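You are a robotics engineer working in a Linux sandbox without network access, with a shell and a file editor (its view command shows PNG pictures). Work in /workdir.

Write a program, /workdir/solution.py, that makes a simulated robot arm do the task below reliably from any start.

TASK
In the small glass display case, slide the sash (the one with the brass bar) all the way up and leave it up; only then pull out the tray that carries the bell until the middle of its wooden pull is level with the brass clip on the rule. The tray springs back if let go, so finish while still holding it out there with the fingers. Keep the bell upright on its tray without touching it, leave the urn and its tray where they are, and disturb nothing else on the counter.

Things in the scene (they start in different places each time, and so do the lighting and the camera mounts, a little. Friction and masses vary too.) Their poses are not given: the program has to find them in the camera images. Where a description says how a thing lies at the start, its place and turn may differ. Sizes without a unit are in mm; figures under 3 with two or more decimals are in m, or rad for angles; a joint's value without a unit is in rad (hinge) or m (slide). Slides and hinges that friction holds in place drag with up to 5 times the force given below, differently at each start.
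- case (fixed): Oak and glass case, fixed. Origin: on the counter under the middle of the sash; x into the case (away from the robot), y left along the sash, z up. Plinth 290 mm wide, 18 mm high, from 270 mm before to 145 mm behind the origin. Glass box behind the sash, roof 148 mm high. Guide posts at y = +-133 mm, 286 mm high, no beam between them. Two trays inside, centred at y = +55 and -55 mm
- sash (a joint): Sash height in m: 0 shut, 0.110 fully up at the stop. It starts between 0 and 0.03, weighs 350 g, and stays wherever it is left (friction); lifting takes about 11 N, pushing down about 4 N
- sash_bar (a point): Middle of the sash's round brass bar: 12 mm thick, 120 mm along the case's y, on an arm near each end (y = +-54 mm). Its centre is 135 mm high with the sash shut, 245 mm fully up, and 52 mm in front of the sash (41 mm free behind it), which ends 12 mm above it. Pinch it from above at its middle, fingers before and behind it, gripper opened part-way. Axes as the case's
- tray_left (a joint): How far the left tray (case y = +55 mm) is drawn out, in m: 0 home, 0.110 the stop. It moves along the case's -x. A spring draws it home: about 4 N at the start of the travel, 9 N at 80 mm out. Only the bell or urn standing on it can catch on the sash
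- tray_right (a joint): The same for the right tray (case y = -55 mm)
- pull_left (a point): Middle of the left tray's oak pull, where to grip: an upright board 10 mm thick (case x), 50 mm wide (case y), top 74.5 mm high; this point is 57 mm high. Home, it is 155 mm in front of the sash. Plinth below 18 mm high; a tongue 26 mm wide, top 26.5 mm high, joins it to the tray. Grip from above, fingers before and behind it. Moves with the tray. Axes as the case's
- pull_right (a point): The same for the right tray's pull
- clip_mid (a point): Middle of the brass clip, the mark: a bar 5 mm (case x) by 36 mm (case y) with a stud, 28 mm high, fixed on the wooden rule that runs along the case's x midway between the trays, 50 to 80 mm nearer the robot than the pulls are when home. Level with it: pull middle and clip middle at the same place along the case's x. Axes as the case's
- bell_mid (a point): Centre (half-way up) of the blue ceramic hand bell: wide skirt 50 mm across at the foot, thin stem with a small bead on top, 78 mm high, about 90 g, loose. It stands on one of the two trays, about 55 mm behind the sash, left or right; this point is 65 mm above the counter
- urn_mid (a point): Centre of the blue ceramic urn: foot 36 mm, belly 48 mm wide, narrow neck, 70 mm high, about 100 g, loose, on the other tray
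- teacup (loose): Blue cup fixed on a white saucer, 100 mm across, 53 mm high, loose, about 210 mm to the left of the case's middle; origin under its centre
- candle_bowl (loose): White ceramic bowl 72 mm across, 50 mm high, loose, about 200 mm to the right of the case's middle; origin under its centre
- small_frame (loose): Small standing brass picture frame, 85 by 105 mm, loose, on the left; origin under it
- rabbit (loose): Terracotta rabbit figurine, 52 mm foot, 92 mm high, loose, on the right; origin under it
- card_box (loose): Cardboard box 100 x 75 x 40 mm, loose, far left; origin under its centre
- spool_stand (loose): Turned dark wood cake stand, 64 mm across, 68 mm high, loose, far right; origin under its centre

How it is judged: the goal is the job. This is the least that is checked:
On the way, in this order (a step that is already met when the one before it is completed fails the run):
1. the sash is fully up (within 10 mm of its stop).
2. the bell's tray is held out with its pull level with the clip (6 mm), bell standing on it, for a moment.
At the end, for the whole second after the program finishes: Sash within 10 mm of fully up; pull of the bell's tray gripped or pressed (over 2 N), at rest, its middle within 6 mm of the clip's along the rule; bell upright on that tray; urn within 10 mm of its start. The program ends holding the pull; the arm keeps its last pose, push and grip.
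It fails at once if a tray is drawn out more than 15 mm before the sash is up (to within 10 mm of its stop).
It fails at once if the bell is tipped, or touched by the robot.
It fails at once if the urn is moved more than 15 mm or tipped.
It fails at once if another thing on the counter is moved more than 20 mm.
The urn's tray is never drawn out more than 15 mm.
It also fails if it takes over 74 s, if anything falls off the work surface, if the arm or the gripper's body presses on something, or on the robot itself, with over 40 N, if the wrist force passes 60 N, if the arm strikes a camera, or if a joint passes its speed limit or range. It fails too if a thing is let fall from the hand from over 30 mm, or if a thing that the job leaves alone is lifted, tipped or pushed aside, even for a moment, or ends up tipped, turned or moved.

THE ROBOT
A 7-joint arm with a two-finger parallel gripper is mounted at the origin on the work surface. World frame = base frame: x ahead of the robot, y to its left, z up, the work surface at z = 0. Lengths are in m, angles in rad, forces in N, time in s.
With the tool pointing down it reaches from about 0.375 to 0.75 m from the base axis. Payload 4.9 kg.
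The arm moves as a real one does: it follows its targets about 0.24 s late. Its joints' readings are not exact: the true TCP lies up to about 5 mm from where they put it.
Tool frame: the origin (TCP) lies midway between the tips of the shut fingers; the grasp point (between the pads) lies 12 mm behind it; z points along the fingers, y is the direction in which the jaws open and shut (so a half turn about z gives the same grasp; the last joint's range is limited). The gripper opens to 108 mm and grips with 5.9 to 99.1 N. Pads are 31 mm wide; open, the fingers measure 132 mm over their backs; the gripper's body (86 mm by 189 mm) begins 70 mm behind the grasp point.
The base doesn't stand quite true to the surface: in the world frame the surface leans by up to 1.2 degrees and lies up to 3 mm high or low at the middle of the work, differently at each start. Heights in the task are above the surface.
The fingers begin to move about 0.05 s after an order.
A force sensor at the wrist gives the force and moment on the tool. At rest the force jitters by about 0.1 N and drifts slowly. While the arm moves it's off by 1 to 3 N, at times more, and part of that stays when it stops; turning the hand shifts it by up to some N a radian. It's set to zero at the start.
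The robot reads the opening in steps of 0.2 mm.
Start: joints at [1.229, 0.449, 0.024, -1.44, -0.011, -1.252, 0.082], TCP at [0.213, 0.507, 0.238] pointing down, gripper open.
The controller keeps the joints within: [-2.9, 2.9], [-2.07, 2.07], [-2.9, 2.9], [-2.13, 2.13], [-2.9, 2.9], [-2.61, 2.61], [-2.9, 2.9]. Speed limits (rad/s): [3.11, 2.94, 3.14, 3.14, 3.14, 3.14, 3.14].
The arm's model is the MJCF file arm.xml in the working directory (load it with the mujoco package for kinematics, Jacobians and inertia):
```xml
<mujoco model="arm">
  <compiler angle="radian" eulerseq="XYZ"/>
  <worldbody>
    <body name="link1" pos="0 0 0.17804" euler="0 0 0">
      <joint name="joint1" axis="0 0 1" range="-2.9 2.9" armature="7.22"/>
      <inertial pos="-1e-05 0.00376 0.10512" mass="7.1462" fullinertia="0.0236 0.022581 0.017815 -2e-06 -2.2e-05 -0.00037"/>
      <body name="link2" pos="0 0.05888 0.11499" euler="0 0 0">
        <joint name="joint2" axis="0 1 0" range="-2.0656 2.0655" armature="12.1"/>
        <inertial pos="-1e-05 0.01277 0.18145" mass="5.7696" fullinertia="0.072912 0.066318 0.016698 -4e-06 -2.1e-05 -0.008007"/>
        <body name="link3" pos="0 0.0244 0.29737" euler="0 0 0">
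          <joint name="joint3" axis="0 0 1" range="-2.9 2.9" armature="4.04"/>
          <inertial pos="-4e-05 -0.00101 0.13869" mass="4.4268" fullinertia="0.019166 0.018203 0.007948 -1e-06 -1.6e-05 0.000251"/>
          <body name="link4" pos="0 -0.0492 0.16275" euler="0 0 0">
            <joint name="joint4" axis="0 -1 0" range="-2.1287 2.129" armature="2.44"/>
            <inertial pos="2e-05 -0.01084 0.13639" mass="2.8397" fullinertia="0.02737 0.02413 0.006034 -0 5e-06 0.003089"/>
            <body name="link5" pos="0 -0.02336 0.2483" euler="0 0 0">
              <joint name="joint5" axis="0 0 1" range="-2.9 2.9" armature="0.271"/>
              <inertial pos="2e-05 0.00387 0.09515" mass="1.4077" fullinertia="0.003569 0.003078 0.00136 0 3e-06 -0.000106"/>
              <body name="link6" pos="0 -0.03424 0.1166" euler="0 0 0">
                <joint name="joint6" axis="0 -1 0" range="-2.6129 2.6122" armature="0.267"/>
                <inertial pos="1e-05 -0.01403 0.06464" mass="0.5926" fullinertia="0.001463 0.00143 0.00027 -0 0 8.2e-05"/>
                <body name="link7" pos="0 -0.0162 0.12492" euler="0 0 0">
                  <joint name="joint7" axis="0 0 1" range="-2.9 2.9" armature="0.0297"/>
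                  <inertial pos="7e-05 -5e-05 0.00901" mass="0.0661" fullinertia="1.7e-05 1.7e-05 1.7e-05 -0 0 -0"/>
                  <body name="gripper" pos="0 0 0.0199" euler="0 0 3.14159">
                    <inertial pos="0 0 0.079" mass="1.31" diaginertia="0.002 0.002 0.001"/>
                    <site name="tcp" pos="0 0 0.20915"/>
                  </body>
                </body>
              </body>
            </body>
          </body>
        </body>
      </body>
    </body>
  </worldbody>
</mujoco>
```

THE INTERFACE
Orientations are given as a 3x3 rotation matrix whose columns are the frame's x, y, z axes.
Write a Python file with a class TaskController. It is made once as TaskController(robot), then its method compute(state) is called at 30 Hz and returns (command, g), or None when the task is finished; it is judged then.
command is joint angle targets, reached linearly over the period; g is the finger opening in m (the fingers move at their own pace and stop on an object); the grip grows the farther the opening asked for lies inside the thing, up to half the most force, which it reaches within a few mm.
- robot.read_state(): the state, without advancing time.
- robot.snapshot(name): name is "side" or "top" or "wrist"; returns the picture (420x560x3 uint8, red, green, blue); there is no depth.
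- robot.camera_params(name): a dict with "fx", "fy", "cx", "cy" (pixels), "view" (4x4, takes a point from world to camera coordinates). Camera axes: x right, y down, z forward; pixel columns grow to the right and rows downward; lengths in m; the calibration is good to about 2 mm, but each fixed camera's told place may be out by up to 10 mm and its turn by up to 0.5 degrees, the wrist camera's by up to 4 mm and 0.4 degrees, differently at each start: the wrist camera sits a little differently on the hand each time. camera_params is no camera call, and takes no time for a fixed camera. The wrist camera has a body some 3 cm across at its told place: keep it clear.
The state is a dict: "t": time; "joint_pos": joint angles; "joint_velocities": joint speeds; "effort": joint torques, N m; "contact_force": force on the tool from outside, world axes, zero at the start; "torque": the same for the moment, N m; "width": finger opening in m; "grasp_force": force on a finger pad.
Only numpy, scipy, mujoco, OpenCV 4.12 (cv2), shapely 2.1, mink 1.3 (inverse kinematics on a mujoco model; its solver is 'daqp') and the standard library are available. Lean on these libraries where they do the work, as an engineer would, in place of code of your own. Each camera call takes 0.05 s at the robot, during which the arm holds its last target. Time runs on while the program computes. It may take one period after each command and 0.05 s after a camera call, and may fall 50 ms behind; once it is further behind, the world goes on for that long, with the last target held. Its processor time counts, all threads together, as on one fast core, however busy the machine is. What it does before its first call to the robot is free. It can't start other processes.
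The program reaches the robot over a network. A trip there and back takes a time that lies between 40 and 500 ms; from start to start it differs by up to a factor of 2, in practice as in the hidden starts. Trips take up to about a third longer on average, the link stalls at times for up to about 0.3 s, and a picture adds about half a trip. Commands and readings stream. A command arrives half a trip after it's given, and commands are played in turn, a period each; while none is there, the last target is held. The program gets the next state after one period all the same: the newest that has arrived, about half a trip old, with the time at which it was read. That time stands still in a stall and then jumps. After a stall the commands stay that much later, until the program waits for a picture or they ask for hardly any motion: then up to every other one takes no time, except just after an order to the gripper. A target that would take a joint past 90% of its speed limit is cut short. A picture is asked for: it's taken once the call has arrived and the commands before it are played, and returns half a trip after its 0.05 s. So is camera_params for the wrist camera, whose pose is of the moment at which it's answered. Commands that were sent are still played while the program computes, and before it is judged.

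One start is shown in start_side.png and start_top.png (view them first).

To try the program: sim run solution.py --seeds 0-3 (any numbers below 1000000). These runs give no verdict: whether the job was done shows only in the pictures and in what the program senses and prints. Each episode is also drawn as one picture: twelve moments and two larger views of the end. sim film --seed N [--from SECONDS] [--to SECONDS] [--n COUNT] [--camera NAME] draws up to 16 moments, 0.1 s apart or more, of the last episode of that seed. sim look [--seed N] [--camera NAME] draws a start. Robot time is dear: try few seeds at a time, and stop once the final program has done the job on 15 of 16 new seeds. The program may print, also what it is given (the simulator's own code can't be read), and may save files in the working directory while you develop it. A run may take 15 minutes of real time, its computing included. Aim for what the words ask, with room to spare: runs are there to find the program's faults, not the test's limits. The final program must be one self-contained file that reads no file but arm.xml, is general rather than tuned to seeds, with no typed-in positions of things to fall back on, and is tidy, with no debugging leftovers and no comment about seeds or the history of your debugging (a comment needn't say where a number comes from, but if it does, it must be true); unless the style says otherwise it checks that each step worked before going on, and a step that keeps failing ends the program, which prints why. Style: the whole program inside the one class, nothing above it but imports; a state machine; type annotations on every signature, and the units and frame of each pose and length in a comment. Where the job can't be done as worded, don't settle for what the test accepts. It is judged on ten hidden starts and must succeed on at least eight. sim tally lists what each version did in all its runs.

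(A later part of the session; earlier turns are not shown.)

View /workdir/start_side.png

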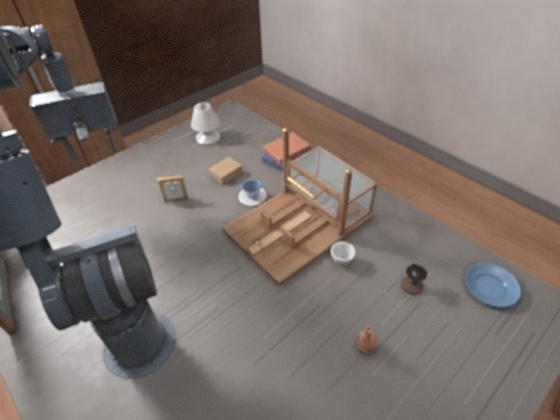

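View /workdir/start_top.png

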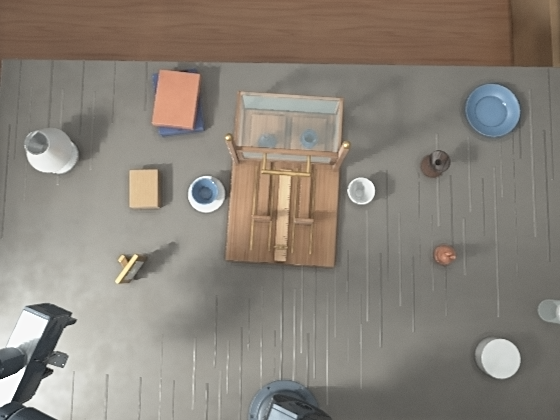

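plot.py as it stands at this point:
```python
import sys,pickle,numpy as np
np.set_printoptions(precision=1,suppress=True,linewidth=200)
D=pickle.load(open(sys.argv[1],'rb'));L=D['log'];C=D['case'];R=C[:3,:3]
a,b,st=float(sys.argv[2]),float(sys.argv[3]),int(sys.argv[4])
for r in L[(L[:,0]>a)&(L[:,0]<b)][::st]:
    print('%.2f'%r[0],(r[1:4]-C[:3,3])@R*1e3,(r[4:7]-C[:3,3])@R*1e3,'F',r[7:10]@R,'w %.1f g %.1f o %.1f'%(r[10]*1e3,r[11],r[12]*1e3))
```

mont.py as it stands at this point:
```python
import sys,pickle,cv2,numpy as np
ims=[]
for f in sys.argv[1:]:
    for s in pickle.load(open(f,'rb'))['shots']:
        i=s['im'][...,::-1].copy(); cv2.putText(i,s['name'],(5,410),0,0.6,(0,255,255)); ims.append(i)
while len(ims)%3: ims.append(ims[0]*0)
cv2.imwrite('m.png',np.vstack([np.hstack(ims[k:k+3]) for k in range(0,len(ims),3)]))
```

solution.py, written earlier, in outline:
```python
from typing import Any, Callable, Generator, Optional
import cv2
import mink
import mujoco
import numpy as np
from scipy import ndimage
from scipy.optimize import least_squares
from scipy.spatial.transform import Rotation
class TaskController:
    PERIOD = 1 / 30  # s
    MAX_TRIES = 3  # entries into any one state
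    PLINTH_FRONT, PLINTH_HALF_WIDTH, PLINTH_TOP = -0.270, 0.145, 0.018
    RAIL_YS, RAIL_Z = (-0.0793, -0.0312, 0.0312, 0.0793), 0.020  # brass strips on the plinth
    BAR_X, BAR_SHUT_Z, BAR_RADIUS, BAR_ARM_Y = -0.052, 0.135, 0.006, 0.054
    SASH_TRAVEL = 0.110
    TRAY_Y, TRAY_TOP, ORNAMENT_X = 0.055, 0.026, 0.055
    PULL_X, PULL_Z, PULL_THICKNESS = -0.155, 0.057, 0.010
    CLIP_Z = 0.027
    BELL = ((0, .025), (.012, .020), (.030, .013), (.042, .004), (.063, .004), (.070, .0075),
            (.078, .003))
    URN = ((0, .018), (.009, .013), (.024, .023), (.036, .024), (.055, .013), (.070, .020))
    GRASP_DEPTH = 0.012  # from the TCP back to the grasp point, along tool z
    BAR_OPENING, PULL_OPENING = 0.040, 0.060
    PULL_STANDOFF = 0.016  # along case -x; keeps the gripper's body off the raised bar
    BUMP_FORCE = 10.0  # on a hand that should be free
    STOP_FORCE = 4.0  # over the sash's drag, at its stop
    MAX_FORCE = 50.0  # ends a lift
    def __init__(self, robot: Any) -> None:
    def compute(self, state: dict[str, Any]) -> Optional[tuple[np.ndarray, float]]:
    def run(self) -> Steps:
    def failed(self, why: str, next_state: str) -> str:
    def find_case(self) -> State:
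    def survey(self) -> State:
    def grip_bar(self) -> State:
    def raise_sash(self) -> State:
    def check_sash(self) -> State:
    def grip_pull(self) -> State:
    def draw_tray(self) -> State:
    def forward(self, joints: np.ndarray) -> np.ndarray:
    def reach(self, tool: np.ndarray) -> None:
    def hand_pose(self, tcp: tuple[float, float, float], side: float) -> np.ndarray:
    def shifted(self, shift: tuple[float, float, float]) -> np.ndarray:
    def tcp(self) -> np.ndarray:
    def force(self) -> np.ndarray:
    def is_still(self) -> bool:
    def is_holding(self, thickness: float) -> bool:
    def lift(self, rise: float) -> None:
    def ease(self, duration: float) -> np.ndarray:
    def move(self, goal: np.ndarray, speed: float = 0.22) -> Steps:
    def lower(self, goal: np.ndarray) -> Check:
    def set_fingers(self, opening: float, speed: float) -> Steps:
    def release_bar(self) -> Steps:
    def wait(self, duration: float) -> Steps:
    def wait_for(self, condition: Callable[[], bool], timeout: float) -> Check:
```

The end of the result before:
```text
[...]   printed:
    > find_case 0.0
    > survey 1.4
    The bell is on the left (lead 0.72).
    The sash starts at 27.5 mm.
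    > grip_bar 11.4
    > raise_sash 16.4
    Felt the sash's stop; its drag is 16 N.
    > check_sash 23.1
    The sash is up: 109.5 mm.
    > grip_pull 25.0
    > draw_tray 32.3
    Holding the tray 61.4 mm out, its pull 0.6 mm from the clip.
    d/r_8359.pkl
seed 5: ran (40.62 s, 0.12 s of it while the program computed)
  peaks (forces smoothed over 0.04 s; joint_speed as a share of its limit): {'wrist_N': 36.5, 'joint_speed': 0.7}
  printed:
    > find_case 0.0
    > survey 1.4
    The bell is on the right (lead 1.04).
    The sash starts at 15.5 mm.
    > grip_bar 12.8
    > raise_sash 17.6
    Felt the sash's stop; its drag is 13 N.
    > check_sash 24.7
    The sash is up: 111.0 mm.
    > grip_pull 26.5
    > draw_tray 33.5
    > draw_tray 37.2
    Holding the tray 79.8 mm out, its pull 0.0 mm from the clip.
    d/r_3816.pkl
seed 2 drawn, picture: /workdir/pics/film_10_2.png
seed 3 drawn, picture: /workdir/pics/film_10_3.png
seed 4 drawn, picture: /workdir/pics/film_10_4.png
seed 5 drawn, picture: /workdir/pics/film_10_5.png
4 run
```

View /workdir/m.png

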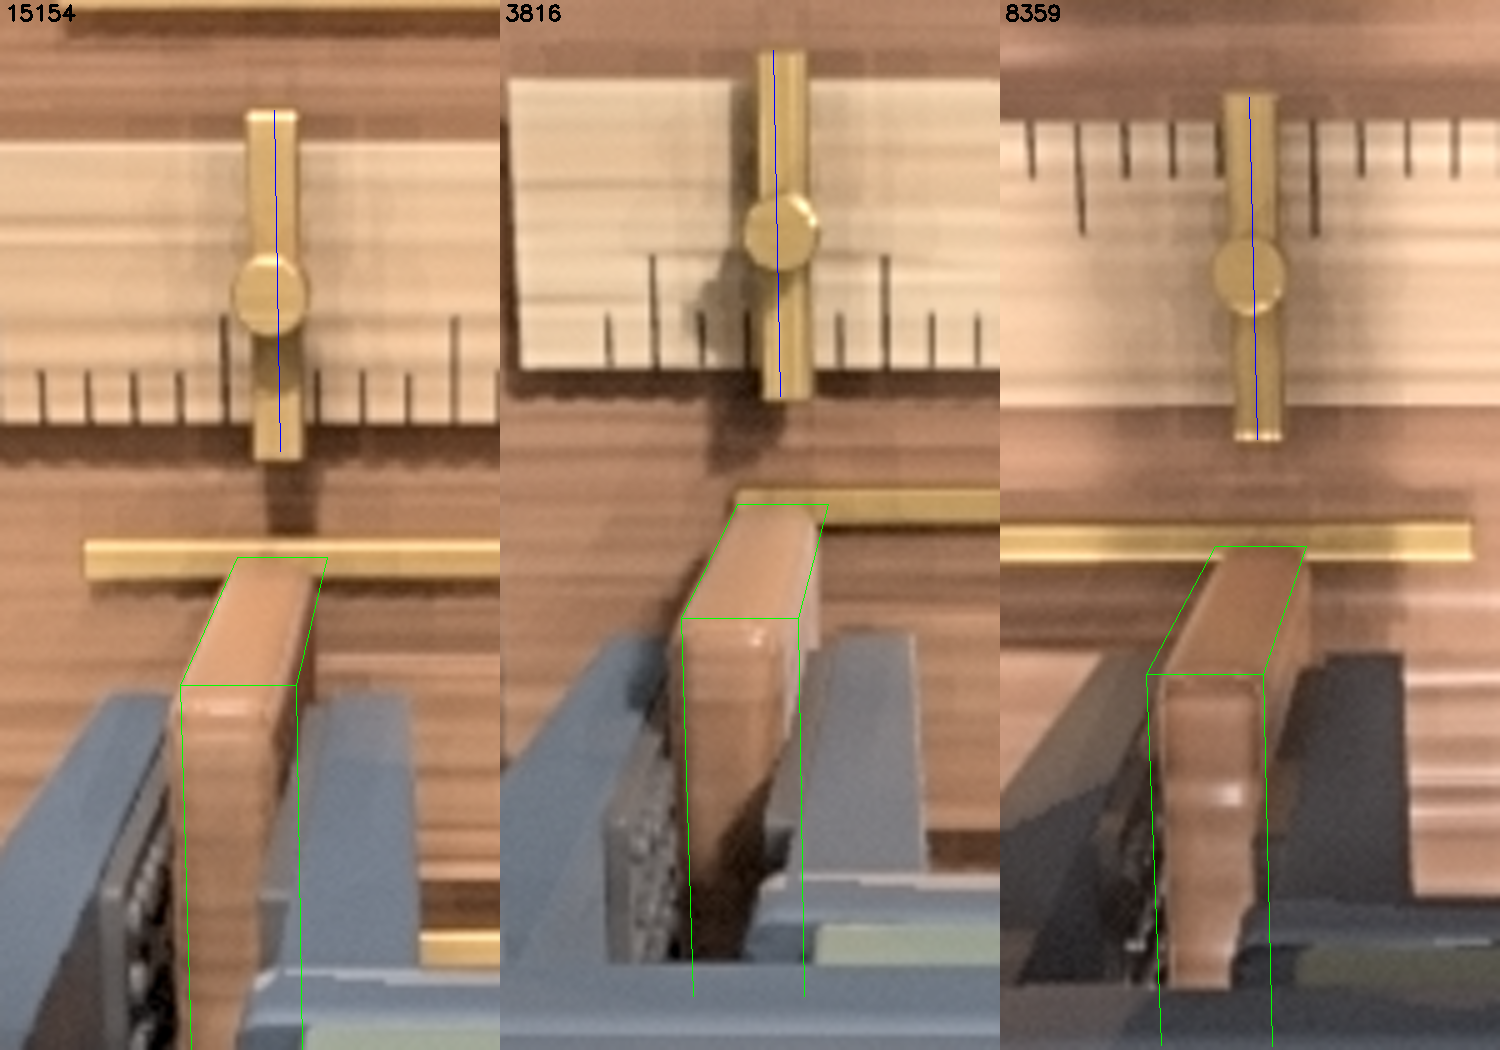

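```bash
cd /workdir; python plot.py d/r_15154.pkl 16.5 25 4; echo; python plot.py d/r_8359.pkl 18 22.5 3; python mont.py d/r_*.pkl
```

View /workdir/pics/film_10_3.png

```text
16.53 [-51.1   0.8 142.9] [-51.1   0.8 142.9] F [-0.1  0.3  0.5] w 15.7 g 0.0 o 11.7
16.63 [-51.1   0.8 142.9] [-51.1   0.8 142.9] F [-0.2  0.3  0.6] w 14.3 g 0.0 o 9.7
16.79 [-51.3   0.8 142.9] [-51.1   0.8 142.9] F [-3.8 -0.1  2.9] w 12.0 g 2.0 o 7.8
16.79 [-51.3   0.8 142.9] [-51.1   0.8 142.9] F [-3.8 -0.1  2.9] w 12.0 g 2.0 o 5.8
17.04 [-51.3   0.8 142.9] [-51.1   0.8 142.9] F [-0.7  0.3  4.1] w 11.2 g 49.5 o 3.9
17.18 [-51.4   0.8 142.9] [-51.1   0.8 142.9] F [-0.8  0.3  4.1] w 11.2 g 49.5 o 1.9
17.33 [-51.4   0.8 142.9] [-51.1   0.8 142.9] F [-0.9  0.4  4. ] w 11.2 g 49.5 o 0.0
17.46 [-51.4   0.8 142.9] [-51.1   0.8 143. ] F [-0.7  0.3  4.1] w 11.2 g 49.6 o 0.0
17.58 [-51.3   0.8 142.9] [-51.1   0.8 143.6] F [-0.8  0.2  4.2] w 11.2 g 49.5 o 0.0
17.73 [-51.3   0.8 142.9] [-51.1   0.8 145.2] F [-0.8  0.3  4.1] w 11.2 g 49.5 o 0.0
17.86 [-51.3   0.8 142.9] [-51.1   0.8 148.2] F [-0.8  0.3  4.1] w 11.2 g 49.6 o 0.0
17.99 [-51.3   0.8 142.9] [-51.1   0.8 152.7] F [-0.8  0.3  4.1] w 11.2 g 49.5 o 0.0
18.13 [-51.4   0.8 143. ] [-51.1   0.9 158.5] F [ 2.7  0.2 -8.8] w 11.2 g 49.6 o 0.0
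18.26 [-51.4   0.8 143.7] [-51.    0.9 165.6] F [  5.7   0.2 -15.1] w 11.2 g 49.6 o 0.0
18.38 [-51.4   0.8 146.7] [-50.9   0.9 173.6] F [  5.6  -0.6 -15.6] w 11.2 g 49.6 o 0.0
18.51 [-51.4   0.7 150.9] [-50.8   1.  182.2] F [  5.6  -0.7 -16.4] w 11.2 g 49.6 o 0.0
18.67 [-51.4   0.6 157.9] [-50.6   1.  190.9] F [  5.8  -2.4 -16. ] w 11.2 g 49.6 o 0.0
18.79 [-51.4   0.6 164.6] [-50.5   1.  199.3] F [  5.2  -2.  -15.7] w 11.2 g 49.6 o 0.0
18.92 [-51.4   0.5 172. ] [-50.4   1.  207.1] F [  4.3  -2.9 -16.2] w 11.2 g 49.6 o 0.0
18.97 [-51.4   0.5 175.1] [-50.3   1.  213.9] F [  4.2  -2.9 -16.4] w 11.2 g 49.6 o 0.0
19.19 [-51.4   0.3 189.4] [-50.3   1.  219.4] F [  3.6  -4.  -16. ] w 11.2 g 49.6 o 0.0
19.30 [-51.4   0.2 195.9] [-50.2   0.9 223.5] F [  3.1  -4.3 -15.7] w 11.2 g 49.6 o 0.0
19.44 [-51.4   0.2 203. ] [-50.1   0.9 226.2] F [  3.1  -4.4 -16.4] w 11.2 g 49.6 o 0.0
19.59 [-51.4   0.1 210.2] [-50.1   0.8 227.5] F [  1.8  -5.2 -15.9] w 11.2 g 49.6 o 0.0
19.73 [-51.4   0.  215.6] [-50.1   0.8 227.9] F [  2.1  -5.5 -15.6] w 11.2 g 49.6 o 0.0
19.86 [-51.4  -0.  219.8] [-50.    0.7 227.9] F [  1.4  -5.1 -16.1] w 11.2 g 49.6 o 0.0
19.99 [-51.4  -0.1 222.6] [-50.    0.7 227.9] F [  1.5  -4.6 -16. ] w 11.2 g 49.6 o 0.0
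20.11 [-51.4  -0.1 224.3] [-50.    0.7 227.9] F [  0.3  -5.2 -16. ] w 11.2 g 49.6 o 0.0
20.23 [-51.4  -0.1 225.3] [-50.    0.7 227.9] F [  0.3  -4.7 -16. ] w 11.2 g 49.6 o 0.0
20.39 [-51.4  -0.1 225.6] [-50.    0.6 228.1] F [  0.1  -4.8 -16.1] w 11.2 g 49.6 o 0.0
20.51 [-51.4  -0.1 225.7] [-50.    0.6 228.6] F [ -0.1  -5.  -16.1] w 11.2 g 49.6 o 0.0
20.65 [-51.4  -0.1 225.8] [-50.    0.5 229.4] F [ -0.   -5.1 -16.1] w 11.2 g 49.6 o 0.0
20.80 [-51.4  -0.1 226.1] [-50.    0.5 230.1] F [ -0.9  -4.9 -16.1] w 11.2 g 49.6 o 0.0
20.93 [-51.4  -0.1 227.2] [-50.    0.4 230.5] F [ -1.8  -5.3 -15.7] w 11.2 g 49.6 o 0.0
21.07 [-51.4  -0.1 227.9] [-50.1   0.3 230.5] F [ -1.9  -4.5 -15.8] w 11.2 g 49.6 o 0.0
21.18 [-51.3  -0.1 228.5] [-50.1   0.3 230.6] F [ -2.1  -4.4 -15.7] w 11.2 g 49.6 o 0.0
21.32 [-51.3  -0.1 228.9] [-50.1   0.3 231. ] F [ -2.4  -4.2 -15.7] w 11.2 g 49.6 o 0.0
21.46 [-51.3  -0.1 229.2] [-50.1   0.2 231.4] F [ -2.3  -4.2 -15.8] w 11.2 g 49.5 o 0.0
21.59 [-51.3  -0.1 229.4] [-50.1   0.1 231.8] F [ -2.7  -4.2 -15.8] w 11.2 g 49.5 o 0.0
21.72 [-51.3  -0.1 229.8] [-50.2   0.1 232.2] F [ -2.8  -4.1 -15.4] w 11.2 g 49.6 o 0.0
21.83 [-51.3  -0.1 230.2] [-50.2   0.  232.6] F [ -2.7  -4.  -15.8] w 11.2 g 49.5 o 0.0
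21.98 [-51.3  -0.1 230.7] [-50.2  -0.  233. ] F [ -3.1  -4.1 -15.6] w 11.2 g 49.5 o 0.0
22.11 [-51.3  -0.2 231.1] [-50.3  -0.1 233.4] F [ -3.4  -3.7 -15.7] w 11.2 g 49.5 o 0.0
22.26 [-51.3  -0.2 231.6] [-50.3  -0.1 233.8] F [ -3.7  -3.4 -15.6] w 11.2 g 49.5 o 0.0
22.40 [-51.3  -0.2 232.1] [-50.4  -0.2 234.2] F [ -3.6  -3.4 -15.5] w 11.2 g 49.5 o 0.0
22.53 [-51.3  -0.2 232.5] [-50.4  -0.2 234.6] F [ -3.8  -3.5 -15.8] w 11.2 g 49.5 o 0.0
22.67 [-51.3  -0.2 232.6] [-50.4  -0.2 234.9] F [ -3.6  -3.6 -21.3] w 11.2 g 49.5 o 0.0
22.79 [-51.3  -0.2 232.7] [-50.4  -0.2 234.9] F [ -3.3  -3.9 -27.3] w 11.2 g 49.5 o 7.6
22.93 [-51.3  -0.2 232.7] [-50.4  -0.2 234.9] F [ -2.6  -3.7 -35.2] w 11.2 g 49.5 o 15.2
23.05 [-51.3  -0.2 232.8] [-50.4  -0.2 234.9] F [ -2.2  -3.7 -42.1] w 11.2 g 49.6 o 22.9
23.19 [-49.3   0.4 237.5] [-50.4  -0.2 234.9] F [-2.2 -1.  -2.4] w 15.9 g 1.2 o 30.5
23.32 [-47.2   0.8 240.2] [-50.4  -0.2 234.9] F [-0.2  0.   0.4] w 22.5 g 0.0 o 38.1
23.44 [-47.7   0.7 239.6] [-50.4  -0.2 234.9] F [-0.1 -0.3  0.5] w 29.6 g 0.0 o 40.0
23.58 [-49.    0.3 237.3] [-50.4  -0.2 234.9] F [ 0.1 -0.2  0.3] w 37.6 g 0.0 o 40.0
23.73 [-49.8   0.1 235.8] [-50.4  -0.2 235.3] F [-0.1 -0.2  0.1] w 39.9 g 0.0 o 40.0
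23.86 [-50.1  -0.  235.3] [-50.4  -0.2 242.1] F [ 0.1 -0.2  0.6] w 40.0 g 0.0 o 40.0
23.99 [-50.3  -0.1 235.1] [-50.3  -0.1 257.7] F [ 0.  -0.1  0.4] w 40.0 g 0.0 o 40.0
24.12 [-51.1  -0.4 235.6] [-50.3  -0.  274.4] F [0.3 0.1 0.1] w 40.0 g 0.0 o 40.0
24.24 [-51.   -0.3 240.8] [-50.2   0.  283.7] F [ 0.1 -0.  -0.5] w 40.0 g 0.0 o 40.0
24.39 [-50.3  -0.1 256.3] [-50.3   0.  284.9] F [ 0.1 -0.3 -0.2] w 40.0 g 0.0 o 40.0
24.50 [-49.9   0.  268.5] [-60.1   0.2 286.3] F [ 0.2 -0.5  0.5] w 40.0 g 0.0 o 40.0
24.67 [-49.9   0.  280. ] [-90.    0.6 290.6] F [ 0.3 -0.8  0.2] w 40.0 g 0.0 o 40.0
24.78 [-51.3  -0.3 282.9] [-127.5    1.2  296. ] F [0.8 0.  0.1] w 40.0 g 0.0 o 40.0
24.93 [-62.4  -0.5 284.7] [-152.9    1.5  299.7] F [ 1.2  0.4 -0.8] w 40.0 g 0.0 o 40.0

18.03 [-52.5   0.3 184.5] [-51.9   0.9 219. ] F [  2.7   1.2 -15.5] w 11.1 g 49.6 o 0.0
18.16 [-52.6   0.2 192.5] [-51.9   0.9 222.3] F [  1.9   0.3 -16.1] w 11.1 g 49.6 o 0.0
18.27 [-52.6   0.2 199.2] [-51.9   0.9 224.7] F [  0.3  -0.9 -16.3] w 11.1 g 49.6 o 0.0
18.37 [-52.6   0.2 205.1] [-52.    0.8 226.2] F [ -0.3  -1.6 -16.2] w 11.1 g 49.6 o 0.0
18.47 [-52.6   0.2 210.4] [-52.    0.8 227. ] F [ -1.7  -1.5 -15.7] w 11.1 g 49.6 o 0.0
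18.56 [-52.7   0.1 214.7] [-52.    0.7 227.2] F [ -2.   -2.  -15.5] w 11.1 g 49.6 o 0.0
18.66 [-52.7   0.1 218.7] [-52.1   0.7 227.3] F [ -2.1  -1.8 -15.7] w 11.1 g 49.6 o 0.0
18.76 [-52.7   0.1 221.9] [-52.1   0.7 227.3] F [ -1.7  -1.5 -15.1] w 11.1 g 49.6 o 0.0
18.86 [-52.7   0.1 224.2] [-52.1   0.7 227.3] F [ -1.7  -1.7 -15.5] w 11.1 g 49.6 o 0.0
18.96 [-52.7   0.1 225.7] [-52.1   0.7 227.3] F [ -1.3  -1.5 -15.4] w 11.1 g 49.6 o 0.0
19.07 [-52.7   0.1 226.6] [-52.1   0.7 227.3] F [ -1.2  -1.2 -15.3] w 11.1 g 49.6 o 0.0
19.17 [-52.7   0.1 227. ] [-52.1   0.7 227.3] F [ -1.3  -1.2 -15.5] w 11.1 g 49.6 o 0.0
19.27 [-52.7   0.1 227.1] [-52.1   0.6 227.3] F [ -1.2  -1.2 -15.6] w 11.1 g 49.6 o 0.0
19.35 [-52.7   0.1 227.2] [-52.2   0.6 227.4] F [ -1.2  -1.  -15.6] w 11.1 g 49.6 o 0.0
19.44 [-52.7   0.1 227.2] [-52.2   0.5 227.5] F [ -1.3  -1.1 -15.5] w 11.1 g 49.6 o 0.0
19.56 [-52.7   0.1 227.2] [-52.2   0.5 227.6] F [ -1.1  -1.  -15.6] w 11.1 g 49.6 o 0.0
19.67 [-52.7   0.1 227.3] [-52.3   0.5 227.6] F [ -1.3  -1.  -15.5] w 11.1 g 49.6 o 0.0
19.77 [-52.7   0.1 227.3] [-52.3   0.4 227.7] F [ -1.7  -0.9 -15.5] w 11.1 g 49.6 o 0.0
19.86 [-52.7   0.1 227.4] [-52.3   0.4 227.7] F [ -1.8  -1.  -15.5] w 11.1 g 49.6 o 0.0
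19.97 [-52.7   0.1 227.5] [-52.4   0.4 227.9] F [ -2.2  -0.9 -15.5] w 11.1 g 49.6 o 0.0
20.03 [-52.7   0.1 227.6] [-52.4   0.3 228.2] F [ -1.8  -0.9 -15.6] w 11.1 g 49.6 o 0.0
20.17 [-52.7   0.1 227.7] [-52.5   0.3 228.5] F [ -1.7  -0.8 -15.5] w 11.1 g 49.6 o 0.0
20.27 [-52.7   0.1 227.7] [-52.5   0.2 228.8] F [ -1.6  -0.8 -15.6] w 11.1 g 49.6 o 0.0
20.33 [-52.7   0.1 227.8] [-52.5   0.2 229.1] F [ -1.6  -0.8 -15.5] w 11.1 g 49.6 o 0.0
20.43 [-52.7   0.1 227.9] [-52.6   0.2 229.4] F [ -1.   -0.6 -15.7] w 11.1 g 49.6 o 0.0
20.57 [-52.7   0.1 228.1] [-52.6   0.1 229.7] F [ -1.2  -0.7 -15.6] w 11.1 g 49.6 o 0.0
20.67 [-52.7   0.1 228.4] [-52.6   0.1 230. ] F [ -1.4  -0.6 -15.5] w 11.1 g 49.6 o 0.0
20.75 [-52.7   0.1 228.7] [-52.7   0.1 230.3] F [ -1.5  -0.7 -15.6] w 11.1 g 49.6 o 0.0
20.87 [-52.7   0.1 229. ] [-52.7   0.  230.6] F [ -1.4  -0.8 -15.4] w 11.1 g 49.6 o 0.0
20.98 [-52.7   0.1 229.3] [-52.8   0.  230.9] F [ -1.8  -0.9 -15.6] w 11.1 g 49.6 o 0.0
21.06 [-52.7   0.1 229.6] [-52.8  -0.  231.2] F [ -1.7  -0.9 -15.5] w 11.1 g 49.6 o 0.0
21.18 [-52.7   0.1 229.9] [-52.8  -0.1 231.5] F [ -1.8  -0.7 -15.2] w 11.1 g 49.6 o 0.0
21.25 [-52.7   0.1 230.1] [-52.9  -0.1 231.8] F [ -1.1  -1.3 -18. ] w 11.1 g 49.6 o 0.0
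21.35 [-52.7   0.1 230.1] [-52.9  -0.1 231.9] F [ -0.1  -1.1 -21. ] w 11.1 g 49.6 o 1.9
21.47 [-52.7   0.1 230.1] [-52.9  -0.1 231.9] F [  1.4  -1.2 -25.3] w 11.1 g 49.6 o 7.6
21.53 [-52.7   0.1 230.1] [-52.9  -0.1 231.9] F [  2.2  -1.2 -28.3] w 11.1 g 49.6 o 13.3
21.63 [-52.7   0.1 230.2] [-52.9  -0.1 231.9] F [  3.7  -1.1 -33.2] w 11.1 g 49.6 o 19.0
21.77 [-52.7   0.1 230.2] [-52.9  -0.1 231.9] F [  5.6  -1.  -39.1] w 11.1 g 49.6 o 24.8
21.87 [-52.7   0.1 230.3] [-52.9  -0.1 231.9] F [  2.5   1.  -21.5] w 11.7 g 9.8 o 30.5
21.97 [-51.3   0.4 234.7] [-52.9  -0.1 231.9] F [ 0.7  2.3 -0.4] w 14.6 g 0.7 o 36.2
22.07 [-50.9   0.5 236.2] [-52.9  -0.1 231.9] F [2.5 3.  0.4] w 19.1 g 0.0 o 40.0
22.15 [-51.    0.4 236.1] [-52.9  -0.1 231.9] F [ 2.6  3.1 -0. ] w 23.9 g 0.0 o 40.0
22.27 [-51.8   0.3 234.9] [-52.9  -0.1 231.9] F [ 2.6  3.2 -0.1] w 30.3 g 0.0 o 40.0
22.37 [-52.3   0.2 233.6] [-52.9  -0.1 231.9] F [2.8 3.3 0. ] w 36.0 g 0.0 o 40.0
22.47 [-52.5   0.1 232.7] [-52.9  -0.1 234.4] F [2.1 2.9 0. ] w 39.6 g 0.0 o 40.0
```

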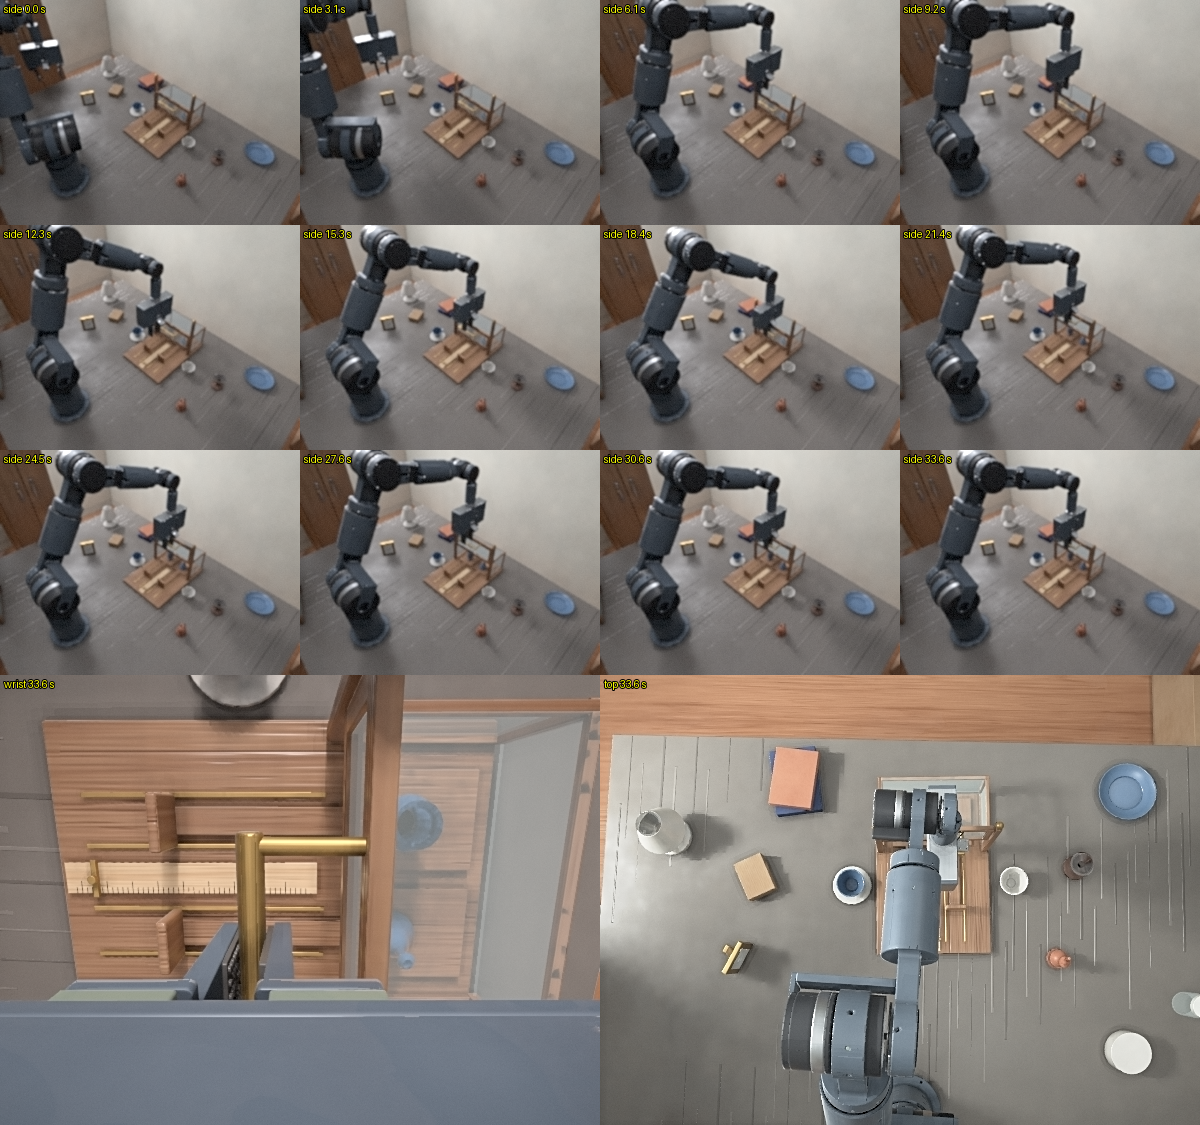

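```bash
cd /workdir; python plot.py d/r_15154.pkl 31 40 9; echo; python plot.py d/r_8359.pkl 30 38 9;echo; python plot.py d/r_3816.pkl 31 42 9
cat > off1.py <<'E'
import sys,pickle,numpy as np,cv2
from solution import TaskController as T
ims=[]
for f in sys.argv[1:]:
    D=pickle.load(open(f,'rb')); c=T(None)
    for k in 'rough_case told_mount lens side'.split(): setattr(c,k,D[k])
    c.apply_fit(np.zeros(12)); L=D['log']; 
    g=L[(L[:,11]>40)&(L[:,10]>.0105)]; print(f,D['side'],'true start',round(110-(g[:,3].max()-g[0,3])*1e3,1))
    for k,s in enumerate(D['shots']):
        v=c.colour_maps(s['im']); h=c.hand_mask((420,560),s['w'])
        for a in v.values(): a[h]=np.nan
        v['tool']=s['T']; c.views.append(v)
        if 0<k<5: c.fit_case()
        if k in(2,3):
            for v in c.views if k==2 else c.views[-1:]:
                hs=np.arange(-.005,.122,.0005); lift=np.outer(.135+hs,(0,0,1))[:,None]
                bar=lift+np.linspace((-.052,-.04,0),(-.052,.04,0),15)
                r=[c.ridge(v,'brass',bar,(0,1,0),.006)]+[c.ridge(v,'brass',lift+[(x,y,0) for x in np.linspace(-.04,-.02,5)],(1,0,0),.0045) for y in(-.054,.054)]
                print('  ',k,['%.1f(%.2f)'%(hs[a.argmax()]*1e3,a.max()) for a in r],c.find_sash([v]))
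        if k==3:
            i=s['im'][:320,:,::-1].copy(); V=c.case_to_camera(v)
            for P in ([(-.052,-.06,.245),(-.052,.06,.245)],[(-.052,-.054,.245),(-.01,-.054,.245)],[(-.052,.054,.245),(-.01,.054,.245)]): cv2.polylines(i,[(c.project(V,np.array(P))*16).astype(np.int32)],False,(255,0,0),1,shift=4)
            ims+=[i,np.repeat(np.clip(np.nan_to_num(v['brass'])*800+128,0,255).astype(np.uint8)[...,None],3,2)]
cv2.imwrite('m.png',np.vstack([np.hstack(ims[k:k+2]) for k in range(0,len(ims),2)]))
E
python off1.py d/r_*.pkl old/r_*.pkl
```

View /workdir/m.png

```text
31.02 [-170.8  -55.1   45.4] [-171.  -55.   45.] F [ 0.2 -0.3  0.1] w 60.1 g 0.0 o 59.0
31.30 [-170.9  -55.1   45.1] [-171.  -55.   45.] F [ 0.2 -0.3  0.1] w 58.1 g 0.0 o 50.2
31.61 [-171.  -55.   45.] [-171.  -55.   45.] F [ 0.2 -0.1 -0.1] w 49.3 g 0.0 o 41.3
31.89 [-170.2  -54.9   45. ] [-171.  -55.   45.] F [ 4.8 -3.7 -1.7] w 41.0 g 2.1 o 32.5
32.18 [-170.2  -54.9   45. ] [-171.  -55.   45.] F [ 4.  -4.3 -0.5] w 32.5 g 2.1 o 23.6
32.48 [-170.1  -54.9   45. ] [-171.  -55.   45.] F [ 4.  -4.3  0.8] w 23.9 g 2.2 o 14.8
32.80 [-170.1  -54.9   45. ] [-171.  -55.   45.] F [ 5.2 -4.6  1.6] w 15.1 g 2.5 o 5.9
33.11 [-170.   -54.9   45. ] [-171.  -55.   45.] F [ 4.7 -4.5  2.7] w 9.9 g 49.5 o 0.0
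33.39 [-170.   -54.9   45. ] [-173.6  -55.    45. ] F [ 4.8 -4.5  2.6] w 9.9 g 49.5 o 0.0
33.72 [-170.3  -54.9   45. ] [-182.6  -55.    45. ] F [ 5.1 -2.8  7.3] w 9.9 g 49.5 o 0.0
33.99 [-175.3  -55.    45. ] [-196.1  -55.    45. ] F [ 6.1 -3.5  7. ] w 9.9 g 49.5 o 0.0
34.32 [-187.3  -55.    45. ] [-208.9  -55.    45. ] F [ 7.2 -4.   6.7] w 9.9 g 49.5 o 0.0
34.61 [-200.3  -55.1   45. ] [-216.5  -55.    45. ] F [ 6.9 -4.5  4.9] w 9.9 g 49.5 o 0.0
34.89 [-209.3  -55.1   45.1] [-218.  -55.   45.] F [ 7.6 -5.5  4.8] w 9.9 g 49.5 o 0.0
35.21 [-214.7  -55.1   45.1] [-218.  -55.   45.] F [ 7.8 -5.1  4.2] w 9.9 g 49.5 o 0.0
35.50 [-215.6  -55.1   45.1] [-218.  -55.   45.] F [ 8.2 -5.3  4.8] w 9.9 g 49.5 o 0.0
36.08 [-215.7  -55.1   45.1] [-218.  -55.   45.] F [ 8.3 -5.3  5. ] w 9.9 g 49.5 o 0.0
36.39 [-215.7  -55.1   45.1] [-218.8  -55.    45. ] F [ 8.3 -5.2  4.8] w 9.9 g 49.5 o 0.0
36.70 [-216.1  -55.1   45.1] [-219.5  -55.    45. ] F [ 8.4 -5.5  5.3] w 9.9 g 49.5 o 0.0
36.98 [-217.   -55.1   45.1] [-219.5  -55.    45. ] F [ 8.4 -5.5  4.9] w 9.9 g 49.5 o 0.0
37.28 [-217.2  -55.1   45.1] [-219.5  -55.    45. ] F [ 8.5 -5.3  5. ] w 9.9 g 49.5 o 0.0
38.00 [-217.2  -55.1   45.1] [-219.5  -55.    45. ] F [ 8.3 -5.3  5.1] w 9.9 g 49.5 o 0.0

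30.02 [-171.1   55.1   46.2] [-171.   55.   45.] F [2.3 2.3 0.1] w 60.1 g 0.0 o 60.0
30.34 [-170.9   55.    45.3] [-171.   55.   45.] F [ 2.1  2.9 -0.1] w 60.1 g 0.0 o 54.1
30.65 [-171.   55.   45.] [-171.   55.   45.] F [ 2.2  3.1 -0.1] w 55.4 g 0.0 o 45.2
30.93 [-171.   55.   45.] [-171.   55.   45.] F [ 2.2  3.2 -0.3] w 48.5 g 0.0 o 36.4
31.23 [-170.2   55.    45. ] [-171.   55.   45.] F [ 6.8  2.3 -2.5] w 40.0 g 2.1 o 27.5
31.52 [-170.   55.   45.] [-171.   55.   45.] F [ 6.2  2.3 -1.8] w 31.6 g 2.1 o 18.7
31.82 [-170.   55.   45.] [-171.   55.   45.] F [ 7.1  2.2 -2.2] w 23.3 g 2.4 o 9.8
32.13 [-169.9   55.    45. ] [-171.   55.   45.] F [ 6.2  2.  -2. ] w 14.0 g 2.3 o 1.0
32.42 [-169.9   55.    45. ] [-171.3   55.    45. ] F [ 6.2  2.1 -2.1] w 9.9 g 49.6 o 0.0
32.74 [-169.9   55.    45. ] [-175.7   55.    45. ] F [ 6.3  2.2 -2.1] w 9.9 g 49.6 o 0.0
33.01 [-170.1   55.    44.9] [-186.3   55.    45. ] F [6.8 4.6 4.6] w 9.9 g 49.6 o 0.0
33.33 [-174.8   55.    44.9] [-200.   55.   45.] F [7.9 4.5 4.6] w 9.9 g 49.6 o 0.0
33.62 [-185.    54.9   44.9] [-211.7   55.    45. ] F [8.2 3.6 3.1] w 9.9 g 49.6 o 0.0
33.84 [-194.5   54.9   44.9] [-217.6   55.    45. ] F [9.4 3.6 1.8] w 9.9 g 49.6 o 0.0
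34.24 [-209.6   54.9   44.8] [-218.3   55.    45. ] F [ 9.5  2.3 -1.4] w 9.9 g 49.6 o 0.0
34.53 [-214.    54.9   44.8] [-218.3   55.    45. ] F [ 9.7  2.2 -0. ] w 9.9 g 49.6 o 0.0
34.77 [-216.    54.9   44.8] [-218.3   55.    45. ] F [ 9.9  2.2 -0.4] w 9.9 g 49.6 o 0.0

31.02 [-171.   -55.2   55.3] [-171.  -55.   45.] F [ 0.4 -0.5  0.3] w 60.1 g 0.0 o 60.0
31.32 [-171.1  -55.1   46.2] [-171.  -55.   45.] F [-0.1 -0.7  0.3] w 60.1 g 0.0 o 60.0
31.62 [-170.9  -55.    45.3] [-171.  -55.   45.] F [-0.3 -0.7  0. ] w 60.1 g 0.0 o 55.1
31.90 [-171.   -55.    45.1] [-171.  -55.   45.] F [-0.1 -0.7  0.1] w 56.2 g 0.0 o 46.2
32.22 [-171.  -55.   45.] [-171.  -55.   45.] F [-0.1 -0.7  0.2] w 47.1 g 0.0 o 37.4
32.49 [-170.1  -54.9   45. ] [-171.  -55.   45.] F [ 4.5 -3.3 -1.6] w 39.1 g 2.1 o 28.5
32.79 [-170.   -54.9   45. ] [-171.  -55.   45.] F [ 4.9 -3.9 -1. ] w 30.2 g 2.2 o 19.7
33.12 [-170.   -54.9   45. ] [-171.  -55.   45.] F [ 4.2 -4.6  0.6] w 20.6 g 2.3 o 10.8
33.41 [-169.9  -54.9   45. ] [-171.  -55.   45.] F [ 4.5 -5.   1.6] w 12.0 g 2.4 o 2.0
33.71 [-169.9  -54.9   45. ] [-171.3  -55.    45. ] F [ 4.9 -5.2  1.4] w 9.9 g 49.5 o 0.0
33.94 [-169.9  -54.9   45. ] [-174.4  -55.    45. ] F [ 4.9 -5.2  1.5] w 9.9 g 49.5 o 0.0
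34.31 [-170.2  -55.    45. ] [-182.3  -55.    45. ] F [ 5.2 -3.1  6.5] w 9.9 g 49.5 o 0.0
34.62 [-174.2  -55.    45. ] [-194.3  -55.    45. ] F [ 5.6 -2.1  6.2] w 9.9 g 49.5 o 0.0
34.91 [-182.6  -55.1   45. ] [-208.2  -55.    45. ] F [ 6.3 -2.   5.7] w 9.9 g 49.5 o 0.0
35.18 [-193.7  -55.1   45. ] [-221.2  -55.    45. ] F [ 6.9 -2.6  3.8] w 9.9 g 49.5 o 0.0
35.52 [-208.7  -55.2   45. ] [-230.6  -55.    45. ] F [ 7.6 -3.4  3. ] w 9.9 g 49.5 o 0.0
35.81 [-220.4  -55.3   45. ] [-235.3  -55.    45. ] F [ 8.3 -4.7  1.9] w 9.9 g 49.6 o 0.0
36.09 [-228.4  -55.3   45. ] [-236.1  -55.    45. ] F [ 9.  -4.8  1.4] w 9.9 g 49.6 o 0.0
36.41 [-232.6  -55.3   45. ] [-236.1  -55.    45. ] F [ 9.  -5.3  1.5] w 9.9 g 49.6 o 0.0
36.73 [-233.3  -55.3   45. ] [-236.1  -55.    45. ] F [ 9.  -5.3  1.8] w 9.9 g 49.6 o 0.0
37.19 [-233.3  -55.3   45. ] [-236.1  -55.    45. ] F [ 9.1 -5.4  1.8] w 9.9 g 49.6 o 0.0
37.63 [-233.3  -55.3   45. ] [-236.9  -55.    45. ] F [ 8.9 -5.5  1.9] w 9.9 g 49.6 o 0.0
37.91 [-233.6  -55.3   45. ] [-237.6  -55.    45. ] F [ 9.  -5.6  2. ] w 9.9 g 49.6 o 0.0
38.23 [-234.5  -55.3   45. ] [-237.6  -55.    45. ] F [ 8.9 -5.5  1.8] w 9.9 g 49.6 o 0.0
38.54 [-234.8  -55.3   45. ] [-237.6  -55.    45. ] F [ 8.8 -5.7  1.6] w 9.9 g 49.6 o 0.0
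39.16 [-234.8  -55.3   45. ] [-237.6  -55.    45. ] F [ 8.9 -5.6  1.8] w 9.9 g 49.6 o 0.0
d/r_15154.pkl -1.0 true start 20.1
   2 ['7.0(0.05)', '25.5(0.08)', '30.0(0.12)'] (0.025499999999999974, 0.07085958868265152)
   2 ['21.0(0.07)', '-2.0(0.12)', '-5.0(0.00)'] (0.01999999999999998, 0.06088224798440933)
   2 ['17.5(0.08)', '-5.0(0.00)', '26.0(0.05)'] (0.01749999999999998, 0.054603178054094315)
   3 ['107.5(0.09)', '31.5(0.00)', '121.5(0.04)'] (0.1074999999999999, 0.05591683089733124)
d/r_3816.pkl -1.0 true start 14.5
   2 ['11.5(0.07)', '15.5(0.15)', '8.5(0.13)'] (0.013499999999999984, 0.10091829299926758)
   2 ['17.5(0.09)', '3.0(0.15)', '-5.0(0.00)'] (0.01749999999999998, 0.0826018676161766)
   2 ['17.0(0.09)', '-5.0(0.00)', '3.0(0.12)'] (0.015999999999999983, 0.07115881890058517)
   3 ['111.5(0.10)', '55.0(0.00)', '97.0(0.11)'] (0.1109999999999999, 0.07372617721557617)
d/r_8359.pkl 1.0 true start 27.5
   2 ['31.0(0.08)', '28.5(0.09)', '15.5(0.09)'] (0.027999999999999973, 0.08512537181377411)
   2 ['23.0(0.08)', '11.5(0.09)', '-5.0(0.00)'] (0.022999999999999975, 0.061859067529439926)
   2 ['28.0(0.08)', '21.5(0.05)', '-5.0(0.00)'] (0.027999999999999973, 0.053269971162080765)
   3 ['110.0(0.08)', '90.5(0.05)', '54.0(0.02)'] (0.1094999999999999, 0.05486970394849777)
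old/r_24331.pkl 1.0 true start 15.2
   2 ['25.0(0.07)', '11.5(0.03)', '11.0(0.06)'] (0.013999999999999981, 0.05667710676789284)
   2 ['18.0(0.14)', '-5.0(0.06)', '12.5(0.04)'] (0.01699999999999998, 0.0925670862197876)
   2 ['15.5(0.14)', '8.5(0.13)', '-5.0(0.00)'] (0.015499999999999983, 0.10286989063024521)
   3 ['111.5(0.13)', '112.0(0.11)', '62.5(0.02)'] (0.11149999999999989, 0.09490089118480682)
old/r_2678.pkl -1.0 true start 16.0
   2 ['6.5(0.06)', '17.0(0.06)', '14.5(0.09)'] (0.01699999999999998, 0.06998646259307861)
   2 ['15.0(0.09)', '-1.5(0.09)', '-5.0(0.00)'] (0.008499999999999987, 0.06909888982772827)
   2 ['18.5(0.12)', '-5.0(0.00)', '6.0(0.08)'] (0.017999999999999978, 0.07612396776676178)
   3 ['110.5(0.12)', '66.5(0.01)', '102.0(0.07)'] (0.1104999999999999, 0.07628251612186432)
Traceback (most recent call last):
  File "/workdir/off1.py", line 24, in <module>
    cv2.imwrite('m.png',np.vstack([np.hstack(ims[k:k+2]) for k in range(0,len(ims),2)]))
                                   ~~~~~~~~~^^^^^^^^^^^^
ValueError: all the input array dimensions except for the concatenation axis must match exactly, but along dimension 0, the array at index 0 has size 320 and the array at index 1 has size 420
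```

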